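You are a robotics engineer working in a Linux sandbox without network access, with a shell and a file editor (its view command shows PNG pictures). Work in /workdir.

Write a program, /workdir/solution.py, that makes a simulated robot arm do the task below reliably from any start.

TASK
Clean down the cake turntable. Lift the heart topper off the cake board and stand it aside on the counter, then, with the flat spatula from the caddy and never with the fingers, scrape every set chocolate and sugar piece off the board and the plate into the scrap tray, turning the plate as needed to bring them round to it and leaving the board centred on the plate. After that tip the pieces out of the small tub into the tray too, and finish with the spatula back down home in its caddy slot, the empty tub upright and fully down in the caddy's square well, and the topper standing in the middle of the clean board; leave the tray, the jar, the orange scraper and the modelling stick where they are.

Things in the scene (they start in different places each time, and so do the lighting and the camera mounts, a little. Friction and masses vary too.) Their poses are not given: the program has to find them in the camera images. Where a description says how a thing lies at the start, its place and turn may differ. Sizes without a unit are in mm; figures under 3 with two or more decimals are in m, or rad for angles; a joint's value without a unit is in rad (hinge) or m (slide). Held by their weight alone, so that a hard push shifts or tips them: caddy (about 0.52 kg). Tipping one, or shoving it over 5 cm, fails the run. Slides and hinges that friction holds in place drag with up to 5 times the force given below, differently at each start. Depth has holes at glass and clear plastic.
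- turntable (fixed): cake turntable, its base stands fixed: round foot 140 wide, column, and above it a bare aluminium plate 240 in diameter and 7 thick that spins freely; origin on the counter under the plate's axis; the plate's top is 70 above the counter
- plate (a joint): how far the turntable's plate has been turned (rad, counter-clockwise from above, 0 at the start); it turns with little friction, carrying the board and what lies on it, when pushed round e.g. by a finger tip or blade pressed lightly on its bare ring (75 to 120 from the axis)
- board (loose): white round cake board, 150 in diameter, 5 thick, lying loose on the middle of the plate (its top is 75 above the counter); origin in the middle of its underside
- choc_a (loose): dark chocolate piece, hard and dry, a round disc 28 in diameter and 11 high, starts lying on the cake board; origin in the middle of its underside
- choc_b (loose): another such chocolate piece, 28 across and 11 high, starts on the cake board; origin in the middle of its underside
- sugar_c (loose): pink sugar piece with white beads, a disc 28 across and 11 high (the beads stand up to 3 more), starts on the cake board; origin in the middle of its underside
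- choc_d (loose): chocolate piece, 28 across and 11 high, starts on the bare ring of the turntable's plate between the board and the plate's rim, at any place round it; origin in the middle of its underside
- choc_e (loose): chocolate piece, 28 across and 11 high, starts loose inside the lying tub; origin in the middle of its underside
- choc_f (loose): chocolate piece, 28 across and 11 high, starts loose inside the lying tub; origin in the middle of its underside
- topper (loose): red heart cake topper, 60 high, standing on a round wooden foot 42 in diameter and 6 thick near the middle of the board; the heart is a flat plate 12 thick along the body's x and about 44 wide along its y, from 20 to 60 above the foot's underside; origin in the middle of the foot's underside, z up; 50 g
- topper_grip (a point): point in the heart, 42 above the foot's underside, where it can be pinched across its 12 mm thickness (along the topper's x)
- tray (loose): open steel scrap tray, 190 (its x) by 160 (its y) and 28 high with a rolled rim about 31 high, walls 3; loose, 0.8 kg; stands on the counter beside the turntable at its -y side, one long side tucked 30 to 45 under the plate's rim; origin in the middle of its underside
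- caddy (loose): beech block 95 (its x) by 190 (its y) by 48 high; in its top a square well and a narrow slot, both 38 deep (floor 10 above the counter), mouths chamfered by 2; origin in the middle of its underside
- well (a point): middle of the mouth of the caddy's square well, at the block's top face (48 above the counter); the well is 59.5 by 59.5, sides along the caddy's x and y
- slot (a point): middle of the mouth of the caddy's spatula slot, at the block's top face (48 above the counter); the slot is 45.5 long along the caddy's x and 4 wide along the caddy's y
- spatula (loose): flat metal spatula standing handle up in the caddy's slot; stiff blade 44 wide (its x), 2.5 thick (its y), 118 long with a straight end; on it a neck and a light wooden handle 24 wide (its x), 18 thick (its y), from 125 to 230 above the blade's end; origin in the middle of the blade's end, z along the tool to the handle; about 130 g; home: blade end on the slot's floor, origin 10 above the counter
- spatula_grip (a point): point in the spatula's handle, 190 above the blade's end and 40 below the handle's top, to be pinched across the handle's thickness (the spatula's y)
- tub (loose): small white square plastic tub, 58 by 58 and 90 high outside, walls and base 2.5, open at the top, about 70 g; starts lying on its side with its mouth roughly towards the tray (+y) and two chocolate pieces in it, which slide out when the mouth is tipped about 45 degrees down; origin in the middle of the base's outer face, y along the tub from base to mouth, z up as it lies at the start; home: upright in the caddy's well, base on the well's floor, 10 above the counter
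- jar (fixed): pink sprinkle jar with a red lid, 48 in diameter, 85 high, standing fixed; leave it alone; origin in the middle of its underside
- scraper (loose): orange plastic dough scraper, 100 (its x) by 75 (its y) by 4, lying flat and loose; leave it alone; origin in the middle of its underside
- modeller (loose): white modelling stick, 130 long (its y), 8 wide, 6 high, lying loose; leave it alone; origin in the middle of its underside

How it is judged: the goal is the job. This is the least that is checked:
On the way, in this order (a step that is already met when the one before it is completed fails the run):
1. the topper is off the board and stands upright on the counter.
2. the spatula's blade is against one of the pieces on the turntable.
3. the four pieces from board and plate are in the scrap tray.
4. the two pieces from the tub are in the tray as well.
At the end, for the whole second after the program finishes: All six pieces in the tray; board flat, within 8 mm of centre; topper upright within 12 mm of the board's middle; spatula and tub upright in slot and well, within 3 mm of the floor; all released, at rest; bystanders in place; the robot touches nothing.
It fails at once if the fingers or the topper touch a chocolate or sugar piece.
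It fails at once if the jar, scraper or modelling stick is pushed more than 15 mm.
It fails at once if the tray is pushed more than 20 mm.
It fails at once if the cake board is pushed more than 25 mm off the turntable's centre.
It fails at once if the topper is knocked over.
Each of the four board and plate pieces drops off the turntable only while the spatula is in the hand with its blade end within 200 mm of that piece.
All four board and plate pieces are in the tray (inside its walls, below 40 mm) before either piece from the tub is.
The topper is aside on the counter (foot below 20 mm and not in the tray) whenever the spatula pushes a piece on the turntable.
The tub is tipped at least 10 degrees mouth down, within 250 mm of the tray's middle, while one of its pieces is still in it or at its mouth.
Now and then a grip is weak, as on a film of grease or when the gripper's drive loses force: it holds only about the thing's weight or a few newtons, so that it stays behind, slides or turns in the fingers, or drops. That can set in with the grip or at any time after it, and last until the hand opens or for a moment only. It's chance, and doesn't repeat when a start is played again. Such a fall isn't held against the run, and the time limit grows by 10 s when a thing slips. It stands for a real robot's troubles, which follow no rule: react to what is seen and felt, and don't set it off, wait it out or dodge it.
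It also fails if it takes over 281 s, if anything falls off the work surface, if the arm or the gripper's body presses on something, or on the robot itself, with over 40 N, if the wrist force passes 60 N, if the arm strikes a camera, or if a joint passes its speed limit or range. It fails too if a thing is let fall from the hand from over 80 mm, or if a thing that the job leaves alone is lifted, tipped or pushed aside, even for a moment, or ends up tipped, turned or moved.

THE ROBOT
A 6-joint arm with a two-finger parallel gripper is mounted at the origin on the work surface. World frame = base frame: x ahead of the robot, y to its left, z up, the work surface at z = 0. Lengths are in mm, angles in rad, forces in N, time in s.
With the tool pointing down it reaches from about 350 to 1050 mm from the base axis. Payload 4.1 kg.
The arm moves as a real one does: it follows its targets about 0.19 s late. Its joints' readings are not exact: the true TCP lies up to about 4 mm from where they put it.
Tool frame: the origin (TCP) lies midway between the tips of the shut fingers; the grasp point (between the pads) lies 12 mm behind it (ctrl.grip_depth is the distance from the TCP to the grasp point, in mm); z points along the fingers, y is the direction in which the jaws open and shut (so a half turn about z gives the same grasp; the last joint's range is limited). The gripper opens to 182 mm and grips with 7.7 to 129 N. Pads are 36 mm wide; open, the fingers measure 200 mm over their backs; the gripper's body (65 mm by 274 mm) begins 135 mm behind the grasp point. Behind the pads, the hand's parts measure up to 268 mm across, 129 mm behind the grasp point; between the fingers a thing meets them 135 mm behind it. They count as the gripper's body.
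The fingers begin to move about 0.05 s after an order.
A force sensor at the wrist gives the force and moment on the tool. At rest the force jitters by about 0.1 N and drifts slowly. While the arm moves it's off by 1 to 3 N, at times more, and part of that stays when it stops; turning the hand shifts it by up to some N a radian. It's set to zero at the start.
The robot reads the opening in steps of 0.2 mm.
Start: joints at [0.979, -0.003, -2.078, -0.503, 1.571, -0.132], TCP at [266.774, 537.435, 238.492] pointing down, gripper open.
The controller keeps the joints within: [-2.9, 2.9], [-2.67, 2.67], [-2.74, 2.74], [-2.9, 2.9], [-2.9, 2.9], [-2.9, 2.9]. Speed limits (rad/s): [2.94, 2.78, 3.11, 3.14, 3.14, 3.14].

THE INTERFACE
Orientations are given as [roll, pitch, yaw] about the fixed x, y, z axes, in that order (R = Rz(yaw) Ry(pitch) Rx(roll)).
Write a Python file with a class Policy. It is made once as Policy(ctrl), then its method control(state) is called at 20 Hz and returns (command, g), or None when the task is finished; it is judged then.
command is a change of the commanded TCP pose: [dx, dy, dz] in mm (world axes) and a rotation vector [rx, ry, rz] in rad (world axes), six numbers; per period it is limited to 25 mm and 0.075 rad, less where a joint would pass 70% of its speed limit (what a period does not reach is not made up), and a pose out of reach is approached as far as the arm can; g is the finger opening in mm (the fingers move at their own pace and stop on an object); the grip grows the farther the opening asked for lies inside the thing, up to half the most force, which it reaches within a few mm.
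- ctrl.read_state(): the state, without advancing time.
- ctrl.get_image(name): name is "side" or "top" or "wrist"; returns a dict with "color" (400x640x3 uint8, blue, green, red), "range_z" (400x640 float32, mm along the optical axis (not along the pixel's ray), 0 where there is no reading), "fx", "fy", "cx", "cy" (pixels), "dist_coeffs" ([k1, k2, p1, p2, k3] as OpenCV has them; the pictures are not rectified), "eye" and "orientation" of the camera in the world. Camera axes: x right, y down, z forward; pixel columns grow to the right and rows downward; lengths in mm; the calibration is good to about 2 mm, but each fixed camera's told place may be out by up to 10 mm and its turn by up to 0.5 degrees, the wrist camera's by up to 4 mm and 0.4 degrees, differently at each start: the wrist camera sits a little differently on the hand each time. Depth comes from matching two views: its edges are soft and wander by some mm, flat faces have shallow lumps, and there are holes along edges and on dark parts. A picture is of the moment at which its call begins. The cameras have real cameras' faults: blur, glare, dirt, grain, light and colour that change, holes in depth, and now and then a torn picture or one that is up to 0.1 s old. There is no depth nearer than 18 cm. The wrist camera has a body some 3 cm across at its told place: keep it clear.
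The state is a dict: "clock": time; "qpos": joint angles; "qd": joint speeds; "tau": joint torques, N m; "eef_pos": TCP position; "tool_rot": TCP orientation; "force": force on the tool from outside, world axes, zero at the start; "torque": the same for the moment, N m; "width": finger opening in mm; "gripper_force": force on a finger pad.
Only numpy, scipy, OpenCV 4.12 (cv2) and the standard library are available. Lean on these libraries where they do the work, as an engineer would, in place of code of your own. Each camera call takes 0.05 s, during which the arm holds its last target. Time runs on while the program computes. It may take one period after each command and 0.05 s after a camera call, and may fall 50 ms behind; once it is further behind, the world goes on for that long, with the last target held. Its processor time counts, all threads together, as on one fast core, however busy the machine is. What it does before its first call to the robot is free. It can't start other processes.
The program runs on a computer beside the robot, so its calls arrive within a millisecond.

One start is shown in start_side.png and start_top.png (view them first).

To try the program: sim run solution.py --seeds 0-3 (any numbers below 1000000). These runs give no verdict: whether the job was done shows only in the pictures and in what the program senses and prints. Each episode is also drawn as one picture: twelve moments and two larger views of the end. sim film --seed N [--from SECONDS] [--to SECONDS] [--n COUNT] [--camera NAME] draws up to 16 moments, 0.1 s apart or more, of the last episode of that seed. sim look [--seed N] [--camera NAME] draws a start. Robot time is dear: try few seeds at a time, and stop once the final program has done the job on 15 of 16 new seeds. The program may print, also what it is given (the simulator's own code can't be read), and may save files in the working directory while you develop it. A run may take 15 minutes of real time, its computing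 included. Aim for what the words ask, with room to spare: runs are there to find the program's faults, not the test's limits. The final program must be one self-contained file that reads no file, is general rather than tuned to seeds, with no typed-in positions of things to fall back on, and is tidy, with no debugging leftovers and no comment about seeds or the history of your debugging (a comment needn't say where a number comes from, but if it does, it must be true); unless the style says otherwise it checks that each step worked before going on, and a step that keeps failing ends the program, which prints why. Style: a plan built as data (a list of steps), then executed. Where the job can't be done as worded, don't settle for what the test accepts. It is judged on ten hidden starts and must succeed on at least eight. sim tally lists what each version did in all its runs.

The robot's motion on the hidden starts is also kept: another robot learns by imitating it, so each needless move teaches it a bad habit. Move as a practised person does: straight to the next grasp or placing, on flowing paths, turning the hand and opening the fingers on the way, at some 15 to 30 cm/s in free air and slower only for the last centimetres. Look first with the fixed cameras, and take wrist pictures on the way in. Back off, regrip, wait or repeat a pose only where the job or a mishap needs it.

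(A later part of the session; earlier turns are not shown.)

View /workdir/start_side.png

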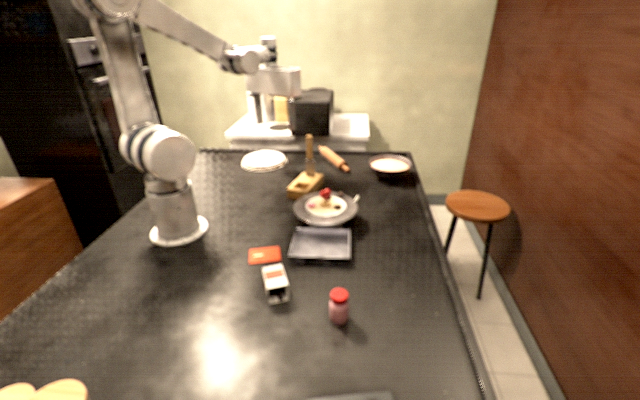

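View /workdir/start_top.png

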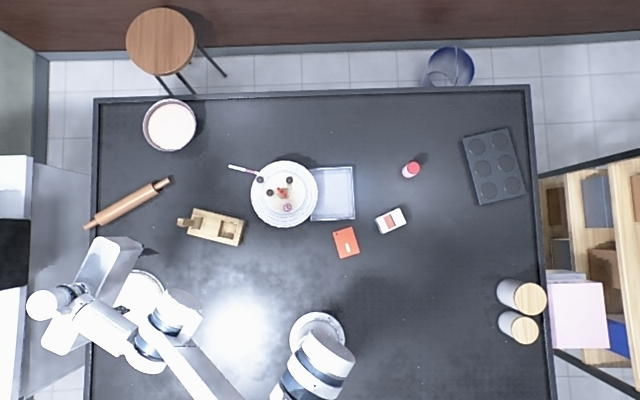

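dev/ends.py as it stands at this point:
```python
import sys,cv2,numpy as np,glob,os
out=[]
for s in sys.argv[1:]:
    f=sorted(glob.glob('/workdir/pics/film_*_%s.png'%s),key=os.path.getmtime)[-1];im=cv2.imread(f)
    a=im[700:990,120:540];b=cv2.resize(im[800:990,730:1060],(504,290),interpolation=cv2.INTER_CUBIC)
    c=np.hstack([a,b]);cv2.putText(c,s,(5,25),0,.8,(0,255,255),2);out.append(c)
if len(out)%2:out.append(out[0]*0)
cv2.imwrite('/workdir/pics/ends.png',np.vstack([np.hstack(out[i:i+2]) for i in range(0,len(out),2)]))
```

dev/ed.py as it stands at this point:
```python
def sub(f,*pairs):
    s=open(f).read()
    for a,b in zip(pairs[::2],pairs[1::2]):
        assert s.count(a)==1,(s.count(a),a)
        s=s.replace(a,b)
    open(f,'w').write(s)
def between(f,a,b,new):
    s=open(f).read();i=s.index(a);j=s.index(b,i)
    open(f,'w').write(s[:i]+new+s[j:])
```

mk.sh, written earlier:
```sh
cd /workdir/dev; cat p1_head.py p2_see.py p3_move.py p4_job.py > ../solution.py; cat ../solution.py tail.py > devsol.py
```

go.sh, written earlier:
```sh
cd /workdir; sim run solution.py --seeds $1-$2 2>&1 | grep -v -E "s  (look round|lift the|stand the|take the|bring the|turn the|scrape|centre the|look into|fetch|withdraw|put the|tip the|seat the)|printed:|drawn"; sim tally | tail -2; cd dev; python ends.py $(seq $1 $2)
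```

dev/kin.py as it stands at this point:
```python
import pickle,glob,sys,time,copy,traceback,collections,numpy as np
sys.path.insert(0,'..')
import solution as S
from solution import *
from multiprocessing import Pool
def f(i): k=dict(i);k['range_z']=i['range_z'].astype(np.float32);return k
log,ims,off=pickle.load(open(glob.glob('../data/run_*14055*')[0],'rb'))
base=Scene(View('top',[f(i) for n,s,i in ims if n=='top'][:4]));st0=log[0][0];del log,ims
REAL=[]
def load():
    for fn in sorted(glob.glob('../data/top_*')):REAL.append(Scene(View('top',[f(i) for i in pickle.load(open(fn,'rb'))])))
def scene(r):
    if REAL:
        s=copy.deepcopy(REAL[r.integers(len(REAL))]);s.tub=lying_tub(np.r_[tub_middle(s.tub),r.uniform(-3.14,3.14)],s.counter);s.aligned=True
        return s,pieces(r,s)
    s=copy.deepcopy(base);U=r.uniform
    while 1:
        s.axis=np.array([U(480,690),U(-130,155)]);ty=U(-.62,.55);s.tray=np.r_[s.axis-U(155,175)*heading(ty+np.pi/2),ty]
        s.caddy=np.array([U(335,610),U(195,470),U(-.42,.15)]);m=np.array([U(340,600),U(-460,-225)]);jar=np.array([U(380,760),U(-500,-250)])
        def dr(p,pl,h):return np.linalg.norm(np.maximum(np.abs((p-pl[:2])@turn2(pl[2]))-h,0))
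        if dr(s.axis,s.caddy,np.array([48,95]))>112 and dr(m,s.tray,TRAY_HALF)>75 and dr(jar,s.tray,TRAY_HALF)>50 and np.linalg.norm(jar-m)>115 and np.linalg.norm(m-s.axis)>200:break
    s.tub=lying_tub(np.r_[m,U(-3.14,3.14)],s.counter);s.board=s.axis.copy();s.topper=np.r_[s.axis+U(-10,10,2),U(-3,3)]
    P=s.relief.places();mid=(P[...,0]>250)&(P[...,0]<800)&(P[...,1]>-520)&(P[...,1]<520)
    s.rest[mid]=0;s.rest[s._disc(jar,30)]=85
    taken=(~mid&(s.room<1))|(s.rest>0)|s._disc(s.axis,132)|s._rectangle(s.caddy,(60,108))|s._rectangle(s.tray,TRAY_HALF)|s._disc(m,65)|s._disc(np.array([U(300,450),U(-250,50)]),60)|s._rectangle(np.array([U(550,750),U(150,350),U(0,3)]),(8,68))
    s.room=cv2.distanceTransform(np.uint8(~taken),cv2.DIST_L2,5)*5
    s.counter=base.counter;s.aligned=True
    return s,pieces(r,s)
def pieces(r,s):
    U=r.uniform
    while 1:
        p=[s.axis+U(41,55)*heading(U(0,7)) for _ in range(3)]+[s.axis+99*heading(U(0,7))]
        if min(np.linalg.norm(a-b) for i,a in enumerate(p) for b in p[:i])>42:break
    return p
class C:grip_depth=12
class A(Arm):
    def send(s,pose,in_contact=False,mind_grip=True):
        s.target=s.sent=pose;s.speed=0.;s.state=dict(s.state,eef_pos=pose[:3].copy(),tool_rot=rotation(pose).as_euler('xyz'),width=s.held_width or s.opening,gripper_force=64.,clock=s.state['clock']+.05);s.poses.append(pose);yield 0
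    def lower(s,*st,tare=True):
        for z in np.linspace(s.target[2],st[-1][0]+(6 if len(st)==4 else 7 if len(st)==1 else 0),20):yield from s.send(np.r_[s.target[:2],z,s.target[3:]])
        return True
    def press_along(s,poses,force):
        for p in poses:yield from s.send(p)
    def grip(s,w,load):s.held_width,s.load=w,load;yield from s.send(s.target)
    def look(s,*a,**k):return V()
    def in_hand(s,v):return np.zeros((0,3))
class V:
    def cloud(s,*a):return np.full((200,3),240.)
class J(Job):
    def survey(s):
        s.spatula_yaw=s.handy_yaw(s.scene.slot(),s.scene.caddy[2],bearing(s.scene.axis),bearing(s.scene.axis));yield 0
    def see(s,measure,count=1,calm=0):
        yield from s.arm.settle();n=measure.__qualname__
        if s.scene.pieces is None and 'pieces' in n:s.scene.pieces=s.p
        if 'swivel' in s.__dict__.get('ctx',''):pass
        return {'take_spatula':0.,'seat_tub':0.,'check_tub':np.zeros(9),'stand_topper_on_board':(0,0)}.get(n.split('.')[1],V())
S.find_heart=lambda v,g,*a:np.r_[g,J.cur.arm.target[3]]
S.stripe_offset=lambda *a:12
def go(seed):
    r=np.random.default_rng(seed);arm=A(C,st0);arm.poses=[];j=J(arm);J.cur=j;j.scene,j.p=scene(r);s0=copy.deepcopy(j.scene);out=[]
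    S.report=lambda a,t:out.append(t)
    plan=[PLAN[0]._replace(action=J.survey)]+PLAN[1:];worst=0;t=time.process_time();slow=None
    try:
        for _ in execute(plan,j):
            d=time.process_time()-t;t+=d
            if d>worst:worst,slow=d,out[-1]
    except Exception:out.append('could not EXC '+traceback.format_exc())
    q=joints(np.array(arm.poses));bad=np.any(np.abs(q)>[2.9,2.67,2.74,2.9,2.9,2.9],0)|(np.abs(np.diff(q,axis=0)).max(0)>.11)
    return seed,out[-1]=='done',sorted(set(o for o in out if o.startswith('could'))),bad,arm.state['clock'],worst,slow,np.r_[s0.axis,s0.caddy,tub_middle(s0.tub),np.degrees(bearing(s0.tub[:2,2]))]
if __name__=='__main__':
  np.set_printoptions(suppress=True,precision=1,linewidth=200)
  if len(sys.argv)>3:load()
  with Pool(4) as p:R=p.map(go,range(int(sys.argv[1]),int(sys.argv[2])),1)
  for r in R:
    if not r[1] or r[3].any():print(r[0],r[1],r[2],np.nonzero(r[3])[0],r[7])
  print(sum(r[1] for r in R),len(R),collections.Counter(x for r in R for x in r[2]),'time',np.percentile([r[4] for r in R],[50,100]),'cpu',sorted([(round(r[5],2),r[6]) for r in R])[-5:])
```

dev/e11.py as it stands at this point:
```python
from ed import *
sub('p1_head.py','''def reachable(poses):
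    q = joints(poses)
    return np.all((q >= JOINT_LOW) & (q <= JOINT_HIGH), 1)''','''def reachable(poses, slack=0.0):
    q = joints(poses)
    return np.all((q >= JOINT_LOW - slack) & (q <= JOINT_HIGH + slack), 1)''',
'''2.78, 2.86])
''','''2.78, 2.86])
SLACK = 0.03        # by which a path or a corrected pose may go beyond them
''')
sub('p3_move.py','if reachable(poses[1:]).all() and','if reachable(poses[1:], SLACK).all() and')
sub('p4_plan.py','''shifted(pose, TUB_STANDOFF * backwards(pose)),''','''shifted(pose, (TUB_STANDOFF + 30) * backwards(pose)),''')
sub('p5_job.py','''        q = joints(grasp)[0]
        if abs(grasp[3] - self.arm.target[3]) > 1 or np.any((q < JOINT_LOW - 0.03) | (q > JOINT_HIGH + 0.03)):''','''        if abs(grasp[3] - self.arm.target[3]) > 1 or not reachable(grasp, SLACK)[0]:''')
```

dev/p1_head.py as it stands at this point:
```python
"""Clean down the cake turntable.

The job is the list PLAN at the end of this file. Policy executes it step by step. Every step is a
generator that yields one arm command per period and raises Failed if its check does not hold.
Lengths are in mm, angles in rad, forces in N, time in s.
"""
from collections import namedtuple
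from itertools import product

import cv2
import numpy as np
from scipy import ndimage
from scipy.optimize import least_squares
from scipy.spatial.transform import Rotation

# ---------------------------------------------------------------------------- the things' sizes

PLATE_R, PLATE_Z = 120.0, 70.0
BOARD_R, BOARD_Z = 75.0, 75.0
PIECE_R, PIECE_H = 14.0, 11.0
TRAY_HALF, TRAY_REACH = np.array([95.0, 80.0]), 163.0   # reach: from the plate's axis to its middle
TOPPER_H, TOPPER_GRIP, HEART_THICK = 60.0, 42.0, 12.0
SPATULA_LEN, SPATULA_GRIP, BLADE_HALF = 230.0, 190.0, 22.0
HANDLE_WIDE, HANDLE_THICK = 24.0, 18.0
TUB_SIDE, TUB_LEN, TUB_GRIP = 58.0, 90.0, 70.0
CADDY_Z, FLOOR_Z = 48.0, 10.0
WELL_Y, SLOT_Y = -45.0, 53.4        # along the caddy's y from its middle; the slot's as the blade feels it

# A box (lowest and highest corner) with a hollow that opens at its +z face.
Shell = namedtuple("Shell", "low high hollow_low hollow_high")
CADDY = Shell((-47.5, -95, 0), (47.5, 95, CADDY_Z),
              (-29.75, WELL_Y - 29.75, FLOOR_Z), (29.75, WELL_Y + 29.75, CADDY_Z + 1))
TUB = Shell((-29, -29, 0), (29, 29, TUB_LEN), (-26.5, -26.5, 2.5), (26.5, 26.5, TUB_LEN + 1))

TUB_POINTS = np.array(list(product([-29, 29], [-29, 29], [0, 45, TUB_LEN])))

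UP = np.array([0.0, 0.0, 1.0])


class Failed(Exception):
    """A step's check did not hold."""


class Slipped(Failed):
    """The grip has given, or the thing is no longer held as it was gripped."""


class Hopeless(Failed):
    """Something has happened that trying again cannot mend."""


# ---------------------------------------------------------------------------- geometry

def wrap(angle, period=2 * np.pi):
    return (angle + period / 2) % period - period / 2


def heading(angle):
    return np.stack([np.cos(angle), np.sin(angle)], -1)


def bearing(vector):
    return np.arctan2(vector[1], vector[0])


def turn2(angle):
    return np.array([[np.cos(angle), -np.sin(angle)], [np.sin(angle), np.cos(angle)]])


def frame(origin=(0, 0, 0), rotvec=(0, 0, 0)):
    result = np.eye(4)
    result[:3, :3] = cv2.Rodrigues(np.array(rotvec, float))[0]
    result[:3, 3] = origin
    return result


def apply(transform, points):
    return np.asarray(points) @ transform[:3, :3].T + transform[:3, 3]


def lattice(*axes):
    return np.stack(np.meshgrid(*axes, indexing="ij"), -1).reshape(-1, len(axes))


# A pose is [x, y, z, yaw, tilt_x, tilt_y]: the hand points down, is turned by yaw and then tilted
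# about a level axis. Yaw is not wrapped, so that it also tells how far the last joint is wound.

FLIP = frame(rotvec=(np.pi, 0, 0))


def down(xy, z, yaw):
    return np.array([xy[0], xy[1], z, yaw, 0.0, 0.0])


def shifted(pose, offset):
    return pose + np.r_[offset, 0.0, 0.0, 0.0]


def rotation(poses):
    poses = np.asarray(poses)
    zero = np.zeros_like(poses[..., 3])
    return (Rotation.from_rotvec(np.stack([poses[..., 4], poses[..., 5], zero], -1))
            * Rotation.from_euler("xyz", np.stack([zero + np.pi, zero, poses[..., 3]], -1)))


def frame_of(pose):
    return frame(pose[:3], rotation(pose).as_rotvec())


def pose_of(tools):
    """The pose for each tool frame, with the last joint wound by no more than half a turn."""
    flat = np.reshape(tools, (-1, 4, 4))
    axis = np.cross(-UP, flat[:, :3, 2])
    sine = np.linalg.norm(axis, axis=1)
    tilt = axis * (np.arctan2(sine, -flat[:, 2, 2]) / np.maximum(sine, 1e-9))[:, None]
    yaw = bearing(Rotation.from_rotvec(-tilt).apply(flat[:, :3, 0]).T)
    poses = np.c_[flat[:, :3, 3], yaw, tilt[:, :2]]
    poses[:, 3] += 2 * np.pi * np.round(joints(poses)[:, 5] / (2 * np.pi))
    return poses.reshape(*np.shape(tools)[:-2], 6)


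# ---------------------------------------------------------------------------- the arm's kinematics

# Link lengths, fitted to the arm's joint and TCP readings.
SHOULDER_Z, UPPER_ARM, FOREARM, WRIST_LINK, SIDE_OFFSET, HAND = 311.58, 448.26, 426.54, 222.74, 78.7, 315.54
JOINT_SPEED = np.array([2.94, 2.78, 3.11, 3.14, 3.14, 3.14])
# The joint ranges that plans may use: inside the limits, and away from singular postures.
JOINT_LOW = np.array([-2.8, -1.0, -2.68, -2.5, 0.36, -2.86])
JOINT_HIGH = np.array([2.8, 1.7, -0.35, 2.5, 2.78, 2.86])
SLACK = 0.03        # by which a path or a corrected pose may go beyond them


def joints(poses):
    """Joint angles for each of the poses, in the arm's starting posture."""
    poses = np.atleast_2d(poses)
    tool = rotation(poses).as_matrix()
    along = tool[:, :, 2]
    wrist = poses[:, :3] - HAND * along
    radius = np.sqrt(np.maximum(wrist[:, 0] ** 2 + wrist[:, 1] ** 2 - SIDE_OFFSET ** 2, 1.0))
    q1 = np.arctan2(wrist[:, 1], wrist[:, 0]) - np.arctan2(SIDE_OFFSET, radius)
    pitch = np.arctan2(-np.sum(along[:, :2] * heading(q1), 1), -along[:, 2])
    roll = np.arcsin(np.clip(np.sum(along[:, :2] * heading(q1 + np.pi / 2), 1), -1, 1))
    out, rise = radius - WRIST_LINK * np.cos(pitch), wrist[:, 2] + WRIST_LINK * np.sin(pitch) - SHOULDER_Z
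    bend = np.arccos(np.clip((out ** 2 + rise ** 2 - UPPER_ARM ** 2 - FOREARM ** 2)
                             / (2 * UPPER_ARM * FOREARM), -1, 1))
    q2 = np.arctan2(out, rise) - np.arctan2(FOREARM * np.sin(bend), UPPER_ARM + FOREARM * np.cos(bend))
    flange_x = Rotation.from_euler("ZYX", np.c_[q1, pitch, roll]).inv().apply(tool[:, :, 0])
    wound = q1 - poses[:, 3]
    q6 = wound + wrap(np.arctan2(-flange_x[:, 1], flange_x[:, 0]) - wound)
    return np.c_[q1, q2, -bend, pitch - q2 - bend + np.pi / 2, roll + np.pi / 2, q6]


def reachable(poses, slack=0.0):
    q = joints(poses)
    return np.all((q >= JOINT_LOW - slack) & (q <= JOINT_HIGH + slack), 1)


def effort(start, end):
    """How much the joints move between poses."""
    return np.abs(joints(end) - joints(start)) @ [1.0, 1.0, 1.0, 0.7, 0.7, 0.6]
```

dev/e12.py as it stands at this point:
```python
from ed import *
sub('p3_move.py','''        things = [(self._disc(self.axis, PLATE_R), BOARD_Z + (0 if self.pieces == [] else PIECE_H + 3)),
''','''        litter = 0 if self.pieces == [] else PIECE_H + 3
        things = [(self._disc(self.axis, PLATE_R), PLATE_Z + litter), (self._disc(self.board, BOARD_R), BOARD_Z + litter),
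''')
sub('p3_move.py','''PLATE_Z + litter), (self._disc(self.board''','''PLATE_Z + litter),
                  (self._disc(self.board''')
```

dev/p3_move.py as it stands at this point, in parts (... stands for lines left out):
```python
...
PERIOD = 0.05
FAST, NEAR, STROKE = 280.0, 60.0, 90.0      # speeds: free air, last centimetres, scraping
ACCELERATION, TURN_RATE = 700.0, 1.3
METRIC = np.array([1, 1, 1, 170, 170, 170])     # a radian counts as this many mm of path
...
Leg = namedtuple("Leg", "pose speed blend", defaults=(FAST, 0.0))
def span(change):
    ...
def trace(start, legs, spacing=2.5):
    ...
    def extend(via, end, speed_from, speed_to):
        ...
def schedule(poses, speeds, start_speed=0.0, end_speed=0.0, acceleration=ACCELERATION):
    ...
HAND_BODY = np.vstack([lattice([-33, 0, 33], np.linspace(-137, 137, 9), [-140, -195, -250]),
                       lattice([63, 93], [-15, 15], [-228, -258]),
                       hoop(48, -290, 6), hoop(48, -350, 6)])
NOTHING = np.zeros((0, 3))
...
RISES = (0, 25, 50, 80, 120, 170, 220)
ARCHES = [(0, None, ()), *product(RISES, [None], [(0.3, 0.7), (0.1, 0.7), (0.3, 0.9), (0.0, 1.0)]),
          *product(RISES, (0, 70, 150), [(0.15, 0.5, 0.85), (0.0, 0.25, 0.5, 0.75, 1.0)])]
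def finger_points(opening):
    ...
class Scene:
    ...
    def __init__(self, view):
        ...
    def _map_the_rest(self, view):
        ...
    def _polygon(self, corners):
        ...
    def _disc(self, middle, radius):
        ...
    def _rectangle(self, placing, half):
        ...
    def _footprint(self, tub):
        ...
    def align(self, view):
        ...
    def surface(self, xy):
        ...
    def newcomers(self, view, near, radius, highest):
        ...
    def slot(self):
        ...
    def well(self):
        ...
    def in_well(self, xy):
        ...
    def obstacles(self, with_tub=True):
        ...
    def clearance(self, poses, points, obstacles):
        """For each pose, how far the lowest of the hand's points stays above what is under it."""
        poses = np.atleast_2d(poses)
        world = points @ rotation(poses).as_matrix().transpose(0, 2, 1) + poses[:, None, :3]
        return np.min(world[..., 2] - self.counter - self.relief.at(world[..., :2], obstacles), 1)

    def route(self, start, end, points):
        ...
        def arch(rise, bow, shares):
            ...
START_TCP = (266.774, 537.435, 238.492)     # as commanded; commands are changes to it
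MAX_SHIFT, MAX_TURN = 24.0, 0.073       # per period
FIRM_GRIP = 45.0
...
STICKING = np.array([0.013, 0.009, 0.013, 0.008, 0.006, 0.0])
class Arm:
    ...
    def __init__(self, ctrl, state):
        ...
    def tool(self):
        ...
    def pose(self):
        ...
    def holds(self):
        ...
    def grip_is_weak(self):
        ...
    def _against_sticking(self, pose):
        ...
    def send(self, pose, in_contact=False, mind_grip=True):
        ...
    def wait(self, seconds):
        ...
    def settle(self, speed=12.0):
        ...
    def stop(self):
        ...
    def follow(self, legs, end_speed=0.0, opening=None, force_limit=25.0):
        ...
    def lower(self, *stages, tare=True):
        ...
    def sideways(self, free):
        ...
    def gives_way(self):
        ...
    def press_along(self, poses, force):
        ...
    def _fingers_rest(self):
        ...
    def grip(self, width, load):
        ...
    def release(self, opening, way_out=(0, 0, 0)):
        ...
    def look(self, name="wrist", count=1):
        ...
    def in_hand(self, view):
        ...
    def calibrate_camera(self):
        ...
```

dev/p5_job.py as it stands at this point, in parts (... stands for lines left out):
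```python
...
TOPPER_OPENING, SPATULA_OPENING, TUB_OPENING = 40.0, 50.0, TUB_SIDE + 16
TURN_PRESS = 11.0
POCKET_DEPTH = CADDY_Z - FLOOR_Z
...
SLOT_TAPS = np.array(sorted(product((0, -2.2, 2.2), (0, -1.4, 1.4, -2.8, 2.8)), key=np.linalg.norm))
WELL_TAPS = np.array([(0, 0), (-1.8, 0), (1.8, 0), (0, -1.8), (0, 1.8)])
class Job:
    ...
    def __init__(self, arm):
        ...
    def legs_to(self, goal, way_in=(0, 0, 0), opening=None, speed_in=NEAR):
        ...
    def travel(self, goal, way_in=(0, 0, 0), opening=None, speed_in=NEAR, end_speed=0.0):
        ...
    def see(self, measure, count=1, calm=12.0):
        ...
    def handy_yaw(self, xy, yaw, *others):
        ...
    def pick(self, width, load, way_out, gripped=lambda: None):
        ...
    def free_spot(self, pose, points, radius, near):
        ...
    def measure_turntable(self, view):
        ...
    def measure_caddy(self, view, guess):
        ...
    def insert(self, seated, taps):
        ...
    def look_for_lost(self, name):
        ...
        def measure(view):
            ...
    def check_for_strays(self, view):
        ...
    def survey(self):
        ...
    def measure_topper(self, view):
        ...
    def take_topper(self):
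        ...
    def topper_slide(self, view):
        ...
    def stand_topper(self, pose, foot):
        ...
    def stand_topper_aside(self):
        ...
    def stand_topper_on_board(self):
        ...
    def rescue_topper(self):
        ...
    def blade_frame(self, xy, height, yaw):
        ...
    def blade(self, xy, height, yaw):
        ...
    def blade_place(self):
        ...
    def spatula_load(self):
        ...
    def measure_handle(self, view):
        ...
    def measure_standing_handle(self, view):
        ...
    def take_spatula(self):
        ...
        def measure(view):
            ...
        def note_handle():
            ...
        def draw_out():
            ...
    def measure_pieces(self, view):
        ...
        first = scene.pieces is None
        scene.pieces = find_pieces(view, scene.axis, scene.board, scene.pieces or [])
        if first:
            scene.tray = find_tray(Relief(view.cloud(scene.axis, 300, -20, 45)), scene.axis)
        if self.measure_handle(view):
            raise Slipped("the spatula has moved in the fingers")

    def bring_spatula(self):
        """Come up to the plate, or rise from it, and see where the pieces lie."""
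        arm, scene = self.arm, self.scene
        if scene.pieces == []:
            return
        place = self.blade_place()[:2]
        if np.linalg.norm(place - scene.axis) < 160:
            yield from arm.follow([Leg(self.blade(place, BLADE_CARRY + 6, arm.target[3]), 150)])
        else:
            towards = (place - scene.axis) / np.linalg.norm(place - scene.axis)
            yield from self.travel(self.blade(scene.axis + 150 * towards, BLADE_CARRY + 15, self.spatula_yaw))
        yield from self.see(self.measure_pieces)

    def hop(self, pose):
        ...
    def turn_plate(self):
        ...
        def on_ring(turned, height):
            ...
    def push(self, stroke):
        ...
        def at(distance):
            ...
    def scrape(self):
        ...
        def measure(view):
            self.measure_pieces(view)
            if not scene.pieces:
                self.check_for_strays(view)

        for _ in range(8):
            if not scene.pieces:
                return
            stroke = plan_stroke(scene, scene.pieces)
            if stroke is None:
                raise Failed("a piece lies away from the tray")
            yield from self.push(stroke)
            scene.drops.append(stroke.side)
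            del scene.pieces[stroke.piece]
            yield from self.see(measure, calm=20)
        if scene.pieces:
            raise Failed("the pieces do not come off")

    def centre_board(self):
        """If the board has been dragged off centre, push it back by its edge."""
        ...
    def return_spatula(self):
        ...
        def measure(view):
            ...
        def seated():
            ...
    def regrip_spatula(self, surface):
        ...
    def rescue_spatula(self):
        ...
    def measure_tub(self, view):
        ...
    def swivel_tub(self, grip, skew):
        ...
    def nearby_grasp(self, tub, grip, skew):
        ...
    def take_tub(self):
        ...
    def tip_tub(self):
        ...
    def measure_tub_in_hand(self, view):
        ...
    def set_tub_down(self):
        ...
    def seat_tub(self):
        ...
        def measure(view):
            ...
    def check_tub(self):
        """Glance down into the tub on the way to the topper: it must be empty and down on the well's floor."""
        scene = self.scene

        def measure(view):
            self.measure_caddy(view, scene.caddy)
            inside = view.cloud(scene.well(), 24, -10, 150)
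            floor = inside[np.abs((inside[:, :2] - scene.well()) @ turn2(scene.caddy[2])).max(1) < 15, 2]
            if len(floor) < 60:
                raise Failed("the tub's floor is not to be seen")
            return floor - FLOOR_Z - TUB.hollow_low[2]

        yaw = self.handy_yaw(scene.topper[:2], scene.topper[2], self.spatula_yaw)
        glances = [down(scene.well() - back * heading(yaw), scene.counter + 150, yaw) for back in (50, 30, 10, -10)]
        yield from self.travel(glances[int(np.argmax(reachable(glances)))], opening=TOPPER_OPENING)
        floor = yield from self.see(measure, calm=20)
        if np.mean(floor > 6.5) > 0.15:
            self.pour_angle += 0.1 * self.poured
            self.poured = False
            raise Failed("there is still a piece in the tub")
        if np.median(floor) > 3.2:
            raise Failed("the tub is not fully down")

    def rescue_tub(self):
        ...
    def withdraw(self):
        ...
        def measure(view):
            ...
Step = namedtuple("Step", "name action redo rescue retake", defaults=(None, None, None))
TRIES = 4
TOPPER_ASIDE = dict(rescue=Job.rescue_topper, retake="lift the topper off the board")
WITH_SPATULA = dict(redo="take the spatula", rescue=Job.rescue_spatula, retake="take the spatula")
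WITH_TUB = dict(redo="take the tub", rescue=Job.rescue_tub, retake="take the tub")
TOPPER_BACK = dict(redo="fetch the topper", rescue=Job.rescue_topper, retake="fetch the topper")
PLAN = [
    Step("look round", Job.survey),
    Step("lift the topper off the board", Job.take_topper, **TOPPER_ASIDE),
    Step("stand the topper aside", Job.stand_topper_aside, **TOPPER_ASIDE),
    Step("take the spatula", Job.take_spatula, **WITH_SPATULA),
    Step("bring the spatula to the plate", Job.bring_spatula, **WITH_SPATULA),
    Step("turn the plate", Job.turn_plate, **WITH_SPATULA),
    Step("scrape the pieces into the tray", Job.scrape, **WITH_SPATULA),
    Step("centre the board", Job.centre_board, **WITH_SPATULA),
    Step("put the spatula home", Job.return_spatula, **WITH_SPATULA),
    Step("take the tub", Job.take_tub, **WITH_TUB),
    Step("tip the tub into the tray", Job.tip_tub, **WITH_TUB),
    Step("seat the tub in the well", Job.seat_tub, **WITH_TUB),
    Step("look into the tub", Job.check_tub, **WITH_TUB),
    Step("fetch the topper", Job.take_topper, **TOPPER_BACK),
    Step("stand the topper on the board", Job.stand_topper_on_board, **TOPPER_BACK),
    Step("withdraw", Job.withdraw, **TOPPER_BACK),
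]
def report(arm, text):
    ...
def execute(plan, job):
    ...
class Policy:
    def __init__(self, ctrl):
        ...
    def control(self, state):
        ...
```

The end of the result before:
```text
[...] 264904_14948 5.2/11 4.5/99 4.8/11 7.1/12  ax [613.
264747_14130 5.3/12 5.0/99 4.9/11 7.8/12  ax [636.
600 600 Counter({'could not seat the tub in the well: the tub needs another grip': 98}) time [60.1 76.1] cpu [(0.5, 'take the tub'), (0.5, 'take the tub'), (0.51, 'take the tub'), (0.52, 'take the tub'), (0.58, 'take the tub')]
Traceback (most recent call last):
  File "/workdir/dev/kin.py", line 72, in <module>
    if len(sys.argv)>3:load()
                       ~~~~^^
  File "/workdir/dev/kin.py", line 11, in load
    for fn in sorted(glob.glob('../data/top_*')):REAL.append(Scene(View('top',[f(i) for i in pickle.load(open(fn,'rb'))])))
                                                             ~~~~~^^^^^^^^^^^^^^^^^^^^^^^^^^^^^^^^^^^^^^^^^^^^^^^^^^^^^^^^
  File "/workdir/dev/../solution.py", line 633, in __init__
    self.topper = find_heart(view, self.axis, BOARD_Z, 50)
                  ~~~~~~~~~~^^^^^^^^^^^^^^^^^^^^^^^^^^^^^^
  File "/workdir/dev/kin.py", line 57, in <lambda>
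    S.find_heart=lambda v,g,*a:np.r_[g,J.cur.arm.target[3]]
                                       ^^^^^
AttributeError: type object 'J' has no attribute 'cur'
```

```bash
cd /workdir/dev; sed -i 's/^S.find_heart=.*/_fh=S.find_heart\nS.find_heart=lambda v,g,*a:np.r_[g,J.cur.arm.target[3]] if isinstance(v,V) else _fh(v,g,*a)/; s/^S.stripe_offset=lambda/S.stripe_offset=lambda/' kin.py; export OMP_NUM_THREADS=1 OPENBLAS_NUM_THREADS=1; python kin.py 0 600 real | tail -30
```

```text
600 600 Counter({'could not seat the tub in the well: the tub needs another grip': 91}) time [59.9 71.8] cpu [(0.48, 'take the tub'), (0.48, 'take the tub'), (0.5, 'take the tub'), (0.52, 'take the tub'), (0.52, 'take the tub')]
```

```bash
cd /workdir; sed -i 's/--seeds $1-$2/--seeds $1/; s/$(seq $1 $2)/$2/' dev/go.sh; (sim run solution.py --seeds 25 > dev/o1.txt 2>&1 & sim run solution.py --seeds 33 > dev/o2.txt 2>&1 & sh dev/go.sh 36-37 "36 37" > dev/o3.txt; wait); cat dev/o1.txt dev/o2.txt | grep -E "seed|peaks|could|weak|done|rim|board [0-9]"; cat dev/o3.txt; cd dev; python ends.py 25 33 36 37
```

View /workdir/pics/ends.png

```text
seed 25: ran (67.5 s, 0.25 s of it while the program computed)
  peaks (forces smoothed over 0.04 s; joint_speed as a share of its limit): {'wrist_N': 20.15, 'joint_speed': 0.54}
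      66.2 s  board 3.9 mm off the plate's centre, topper 1.0 mm off the board's
      66.2 s  done
seed 25 drawn, picture: /workdir/pics/film_105_25.png
seed 33: ran (74.26 s, 0.16 s of it while the program computed)
  peaks (forces smoothed over 0.04 s; joint_speed as a share of its limit): {'wrist_N': 29.73, 'joint_speed': 0.53}
      26.7 s  could not scrape the pieces into the tray: a piece lies away from the tray
      72.9 s  board 3.5 mm off the plate's centre, topper 0.4 mm off the board's
      72.9 s  done
seed 33 drawn, picture: /workdir/pics/film_102_33.png
seed 36: stopped at 53.71 s: the arm or the gripper's body pressed on something with over 40 N (arm forearm on counter_c0) (53.71 s, 0.31 s of it while the program computed)
  peaks (forces smoothed over 0.04 s; joint_speed as a share of its limit): {'wrist_N': 31.36, 'joint_speed': 0.37}
      49.6 s  the grip has gone weak; gripping again
seed 37: ran (70.3 s, 0.15 s of it while the program computed)
  peaks (forces smoothed over 0.04 s; joint_speed as a share of its limit): {'wrist_N': 16.55, 'joint_speed': 0.54}
      69.0 s  board 2.1 mm off the plate's centre, topper 1.0 mm off the board's
      69.0 s  done
2 run
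version 24, dev/cap2.py: 41 runs, on seeds 33,100-139; peak wrist force 0 N, highest fall 0 mm, largest shift of a thing to be left alone 0 mm
version 25, solution.py as it stands: 4 runs, on seeds 25,33,36-37; peak wrist force 31 N, highest fall 47 mm, largest shift of a thing to be left alone 1 mm
```

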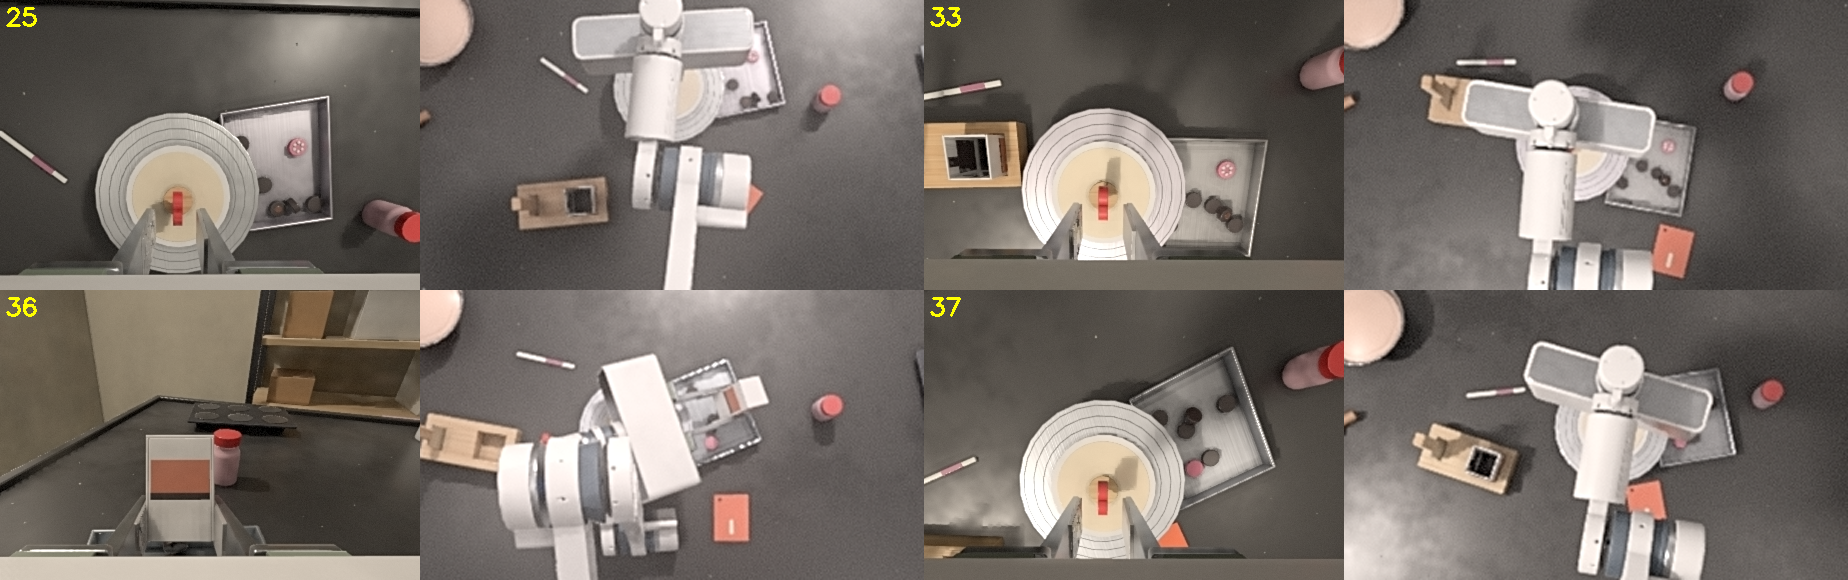

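```bash
cd /workdir; sim film --seed 36 --from 52.5 --to 53.7 --n 4 --camera side; sim film --seed 33 --from 20 --to 28 --n 8 --camera wrist; cat dev/o2.txt
```

```text
picture: /workdir/pics/part_2_36.png
picture: /workdir/pics/part_3_33.png
seed 33: ran (74.26 s, 0.16 s of it while the program computed)
  peaks (forces smoothed over 0.04 s; joint_speed as a share of its limit): {'wrist_N': 29.73, 'joint_speed': 0.53}
  printed:
       0.0 s  look round
       0.4 s  lift the topper off the board
       5.1 s  stand the topper aside
       9.2 s  take the spatula
      14.0 s  bring the spatula to the plate
      15.5 s  turn the plate
      15.5 s  scrape the pieces into the tray
      26.7 s  could not scrape the pieces into the tray: a piece lies away from the tray
      26.7 s  take the spatula
      26.7 s  bring the spatula to the plate
      27.6 s  turn the plate
      32.9 s  scrape the pieces into the tray
      35.7 s  centre the board
      35.7 s  put the spatula home
      41.9 s  take the tub
      48.6 s  tip the tub into the tray
      55.1 s  seat the tub in the well
      61.4 s  look into the tub
      63.7 s  fetch the topper
      67.9 s  stand the topper on the board
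      71.9 s  withdraw
      72.9 s  board 3.5 mm off the plate's centre, topper 0.4 mm off the board's
      72.9 s  done
seed 33 drawn, picture: /workdir/pics/film_102_33.png
1 run
```

View /workdir/pics/part_2_36.png

View /workdir/pics/part_3_33.png

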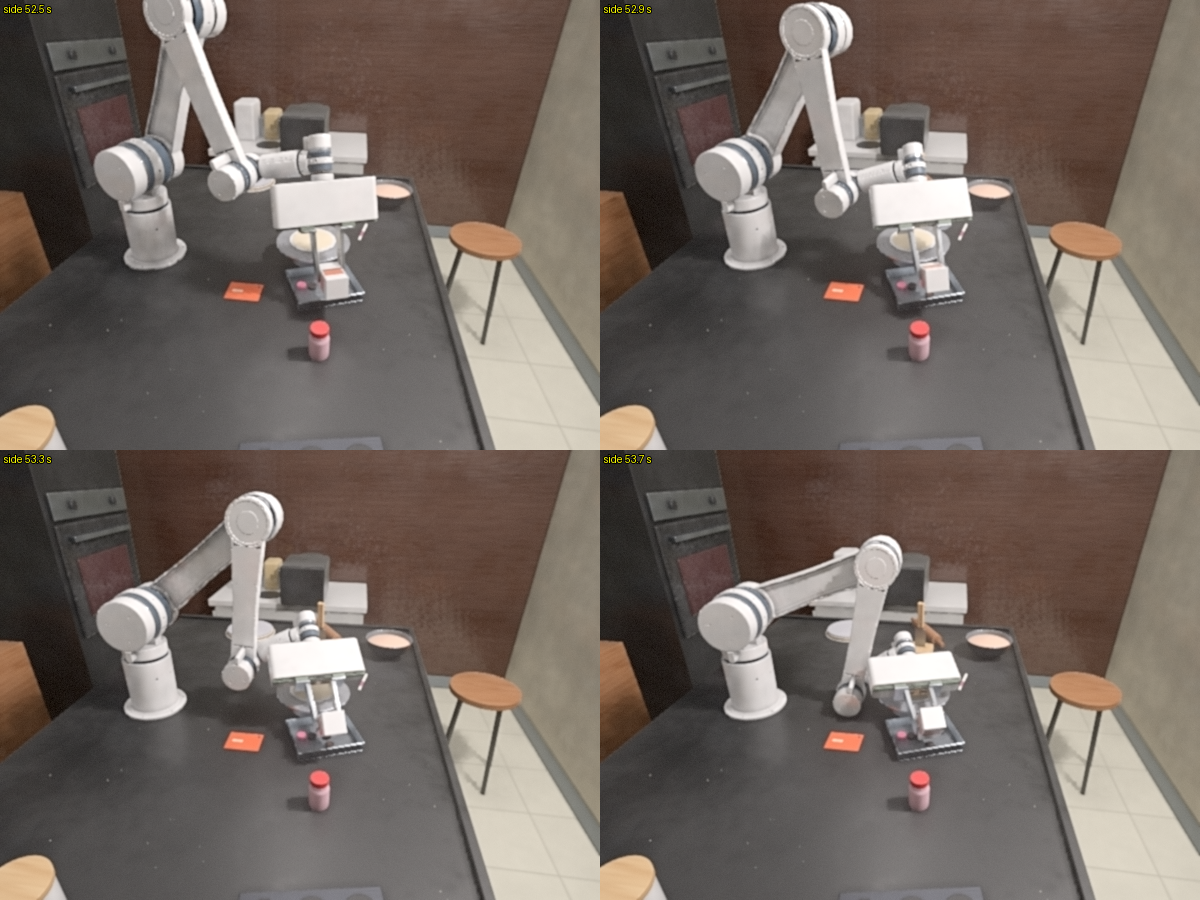

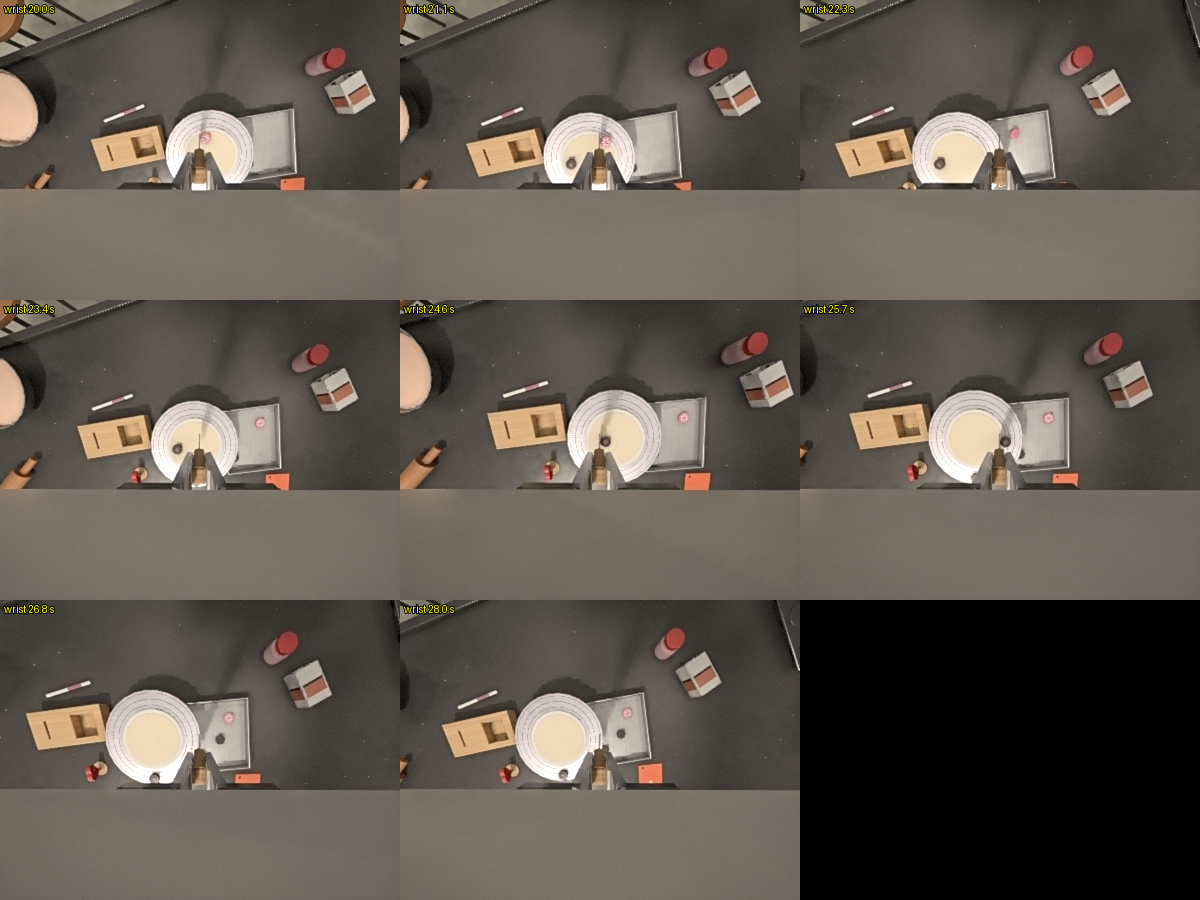

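```bash
cd /workdir/dev; cat > e15.py <<'EOF'
from ed import *
sub('p1_head.py','''def effort(start''','''def arm_underside(poses):
    """For each pose, points a little below the wrist link and the drum at the forearm's end."""
    q = joints(poses)
    pitch = q[:, 3] + q[:, 1] - q[:, 2] - np.pi / 2
    out, left = (np.pad(heading(q[:, 0] + turn), ((0, 0), (0, 1))) for turn in (0, np.pi / 2))
    link = WRIST_LINK * (np.sin(pitch)[:, None] * UP - np.cos(pitch)[:, None] * out)
    wrist = poses[:, :3] - HAND * rotation(poses).apply(UP)
    axes = [(wrist + share * link, 55) for share in (0, 0.25, 0.5, 0.75)]
    axes += [(wrist + link + aside * left, 70) for aside in (50, 0, -50, -100, -140)]
    around = heading(np.linspace(0, np.pi, 5))
    return np.stack([middle + radius * (x * out - z * UP) for middle, radius in axes for x, z in around], 1)


def effort(start''')
sub('p3_move.py','''        """For each pose, how far the lowest of the hand's points stays above what is under it."""''','''        """For each pose, how far the lowest of the hand's points and of the arm's stays above what is under it."""''',
'''+ poses[:, None, :3]
''','''+ poses[:, None, :3]
        world = np.concatenate([world, arm_underside(poses)], 1)
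''')
between('p5_job.py','    def bring_spatula','    def hop','''    def view_plate(self):
        """Go beside the plate and a little short of it, from where the wrist camera sees all of it."""
        scene = self.scene
        axes = turn2(self.spatula_yaw)
        ahead, aside = (self.blade_place()[:2] - scene.axis) @ axes
        angle = np.clip(np.arctan2(abs(aside), ahead), 1.95, 2.4) * np.copysign(1, aside)
        place = scene.axis + 155 * axes @ heading(angle)
        yield from self.travel(self.blade(place, BLADE_CARRY + 15, self.spatula_yaw))
        yield from self.see(self.measure_pieces)

    def bring_spatula(self):
        """Come up to the plate, or rise from it, and see where the pieces lie."""
        arm, scene = self.arm, self.scene
        place = self.blade_place()[:2]
        if scene.pieces and np.linalg.norm(place - scene.axis) < 150:
            yield from arm.follow([Leg(self.blade(place, BLADE_CARRY + 6, arm.target[3]), 150)])
            yield from self.see(self.measure_pieces)
        elif scene.pieces != []:
            yield from self.view_plate()

''')
sub('p5_job.py','''            yield from self.see(measure, calm=20)
        if scene.pieces:
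''','''            yield from self.see(measure, calm=20)
            if not scene.pieces and len(scene.drops) < PLATE_PIECES:
                self.arm.way_out = 30 * UP
                yield from self.view_plate()
        if scene.pieces:
''')
sub('p1_head.py','PIECE_R, PIECE_H = 14.0, 11.0\n','PIECE_R, PIECE_H, PLATE_PIECES = 14.0, 11.0, 4\n')
sub('kin.py',"    return seed,out[-1]","""    P=np.array(arm.poses)[::2];q=q[::2];low=arm_underside(P)[...,2].min()-s0.counter
    h=np.pad(heading(q[:,0]),((0,0),(0,1)));l=np.pad(heading(q[:,0]+np.pi/2),((0,0),(0,1)))
    sh=SHOULDER_Z*UP+0*h;el=sh+UPPER_ARM*(np.sin(q[:,1:2])*h+np.cos(q[:,1:2])*UP);a=q[:,1:2]-q[:,2:3];j4=el+FOREARM*(np.sin(a)*h+np.cos(a)*UP)
    W=np.vstack([HAND_BODY,finger_points(80)])@rotation(P).as_matrix().transpose(0,2,1)+P[:,None,:3]
    def seg(a,b):
        d=(b-a)[:,None];t=np.clip(np.sum((W-a[:,None])*d,2)/np.sum(d*d,2),0,1);return np.linalg.norm(W-a[:,None]-t[...,None]*d,axis=2).min()
    D=np.array([low,seg(el,j4),seg(sh+110*l,el+110*l),seg(0*sh,sh),seg(j4+l*120,j4-l*60)])
    return seed,out[-1]""","np.degrees(bearing(s0.tub[:2,2]))]","np.degrees(bearing(s0.tub[:2,2]))],D",
"  print(sum(r[1]","  print('low, forearm, upper, base, drum',np.percentile([r[8] for r in R],[0,1,5,50],axis=0))\n  print(sum(r[1]")
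EOF
python e15.py; sh mk.sh; export OMP_NUM_THREADS=1 OPENBLAS_NUM_THREADS=1; python kin.py 0 400 real | tail -30;  python kin.py 0 400 | tail -30
```

```text
low, forearm, upper, base, drum [[ 61.2  84.3 224.8 225.   83.4]
 [ 61.2  86.1 241.2 264.1  85.1]
 [ 61.2  93.7 266.6 286.6  90.5]
 [ 88.1  97.6 331.8 346.9  93.2]]
400 400 Counter({'could not seat the tub in the well: the tub needs another grip': 65}) time [59.7 71.8] cpu [(0.58, 'take the tub'), (0.58, 'take the tub'), (0.6, 'take the tub'), (0.6, 'take the tub'), (0.63, 'take the tub')]
low, forearm, upper, base, drum [[ 19.7  39.6 120.4 159.5  83.8]
 [ 61.2  85.  160.2 190.9  84.3]
 [ 61.2  92.8 231.2 255.6  87.4]
 [ 86.3 101.5 317.3 327.8  92.4]]
400 400 Counter({'could not seat the tub in the well: the tub needs another grip': 64}) time [60.1 76. ] cpu [(0.61, 'take the tub'), (0.61, 'take the tub'), (0.62, 'take the tub'), (0.62, 'take the tub'), (0.67, 'take the tub')]
```

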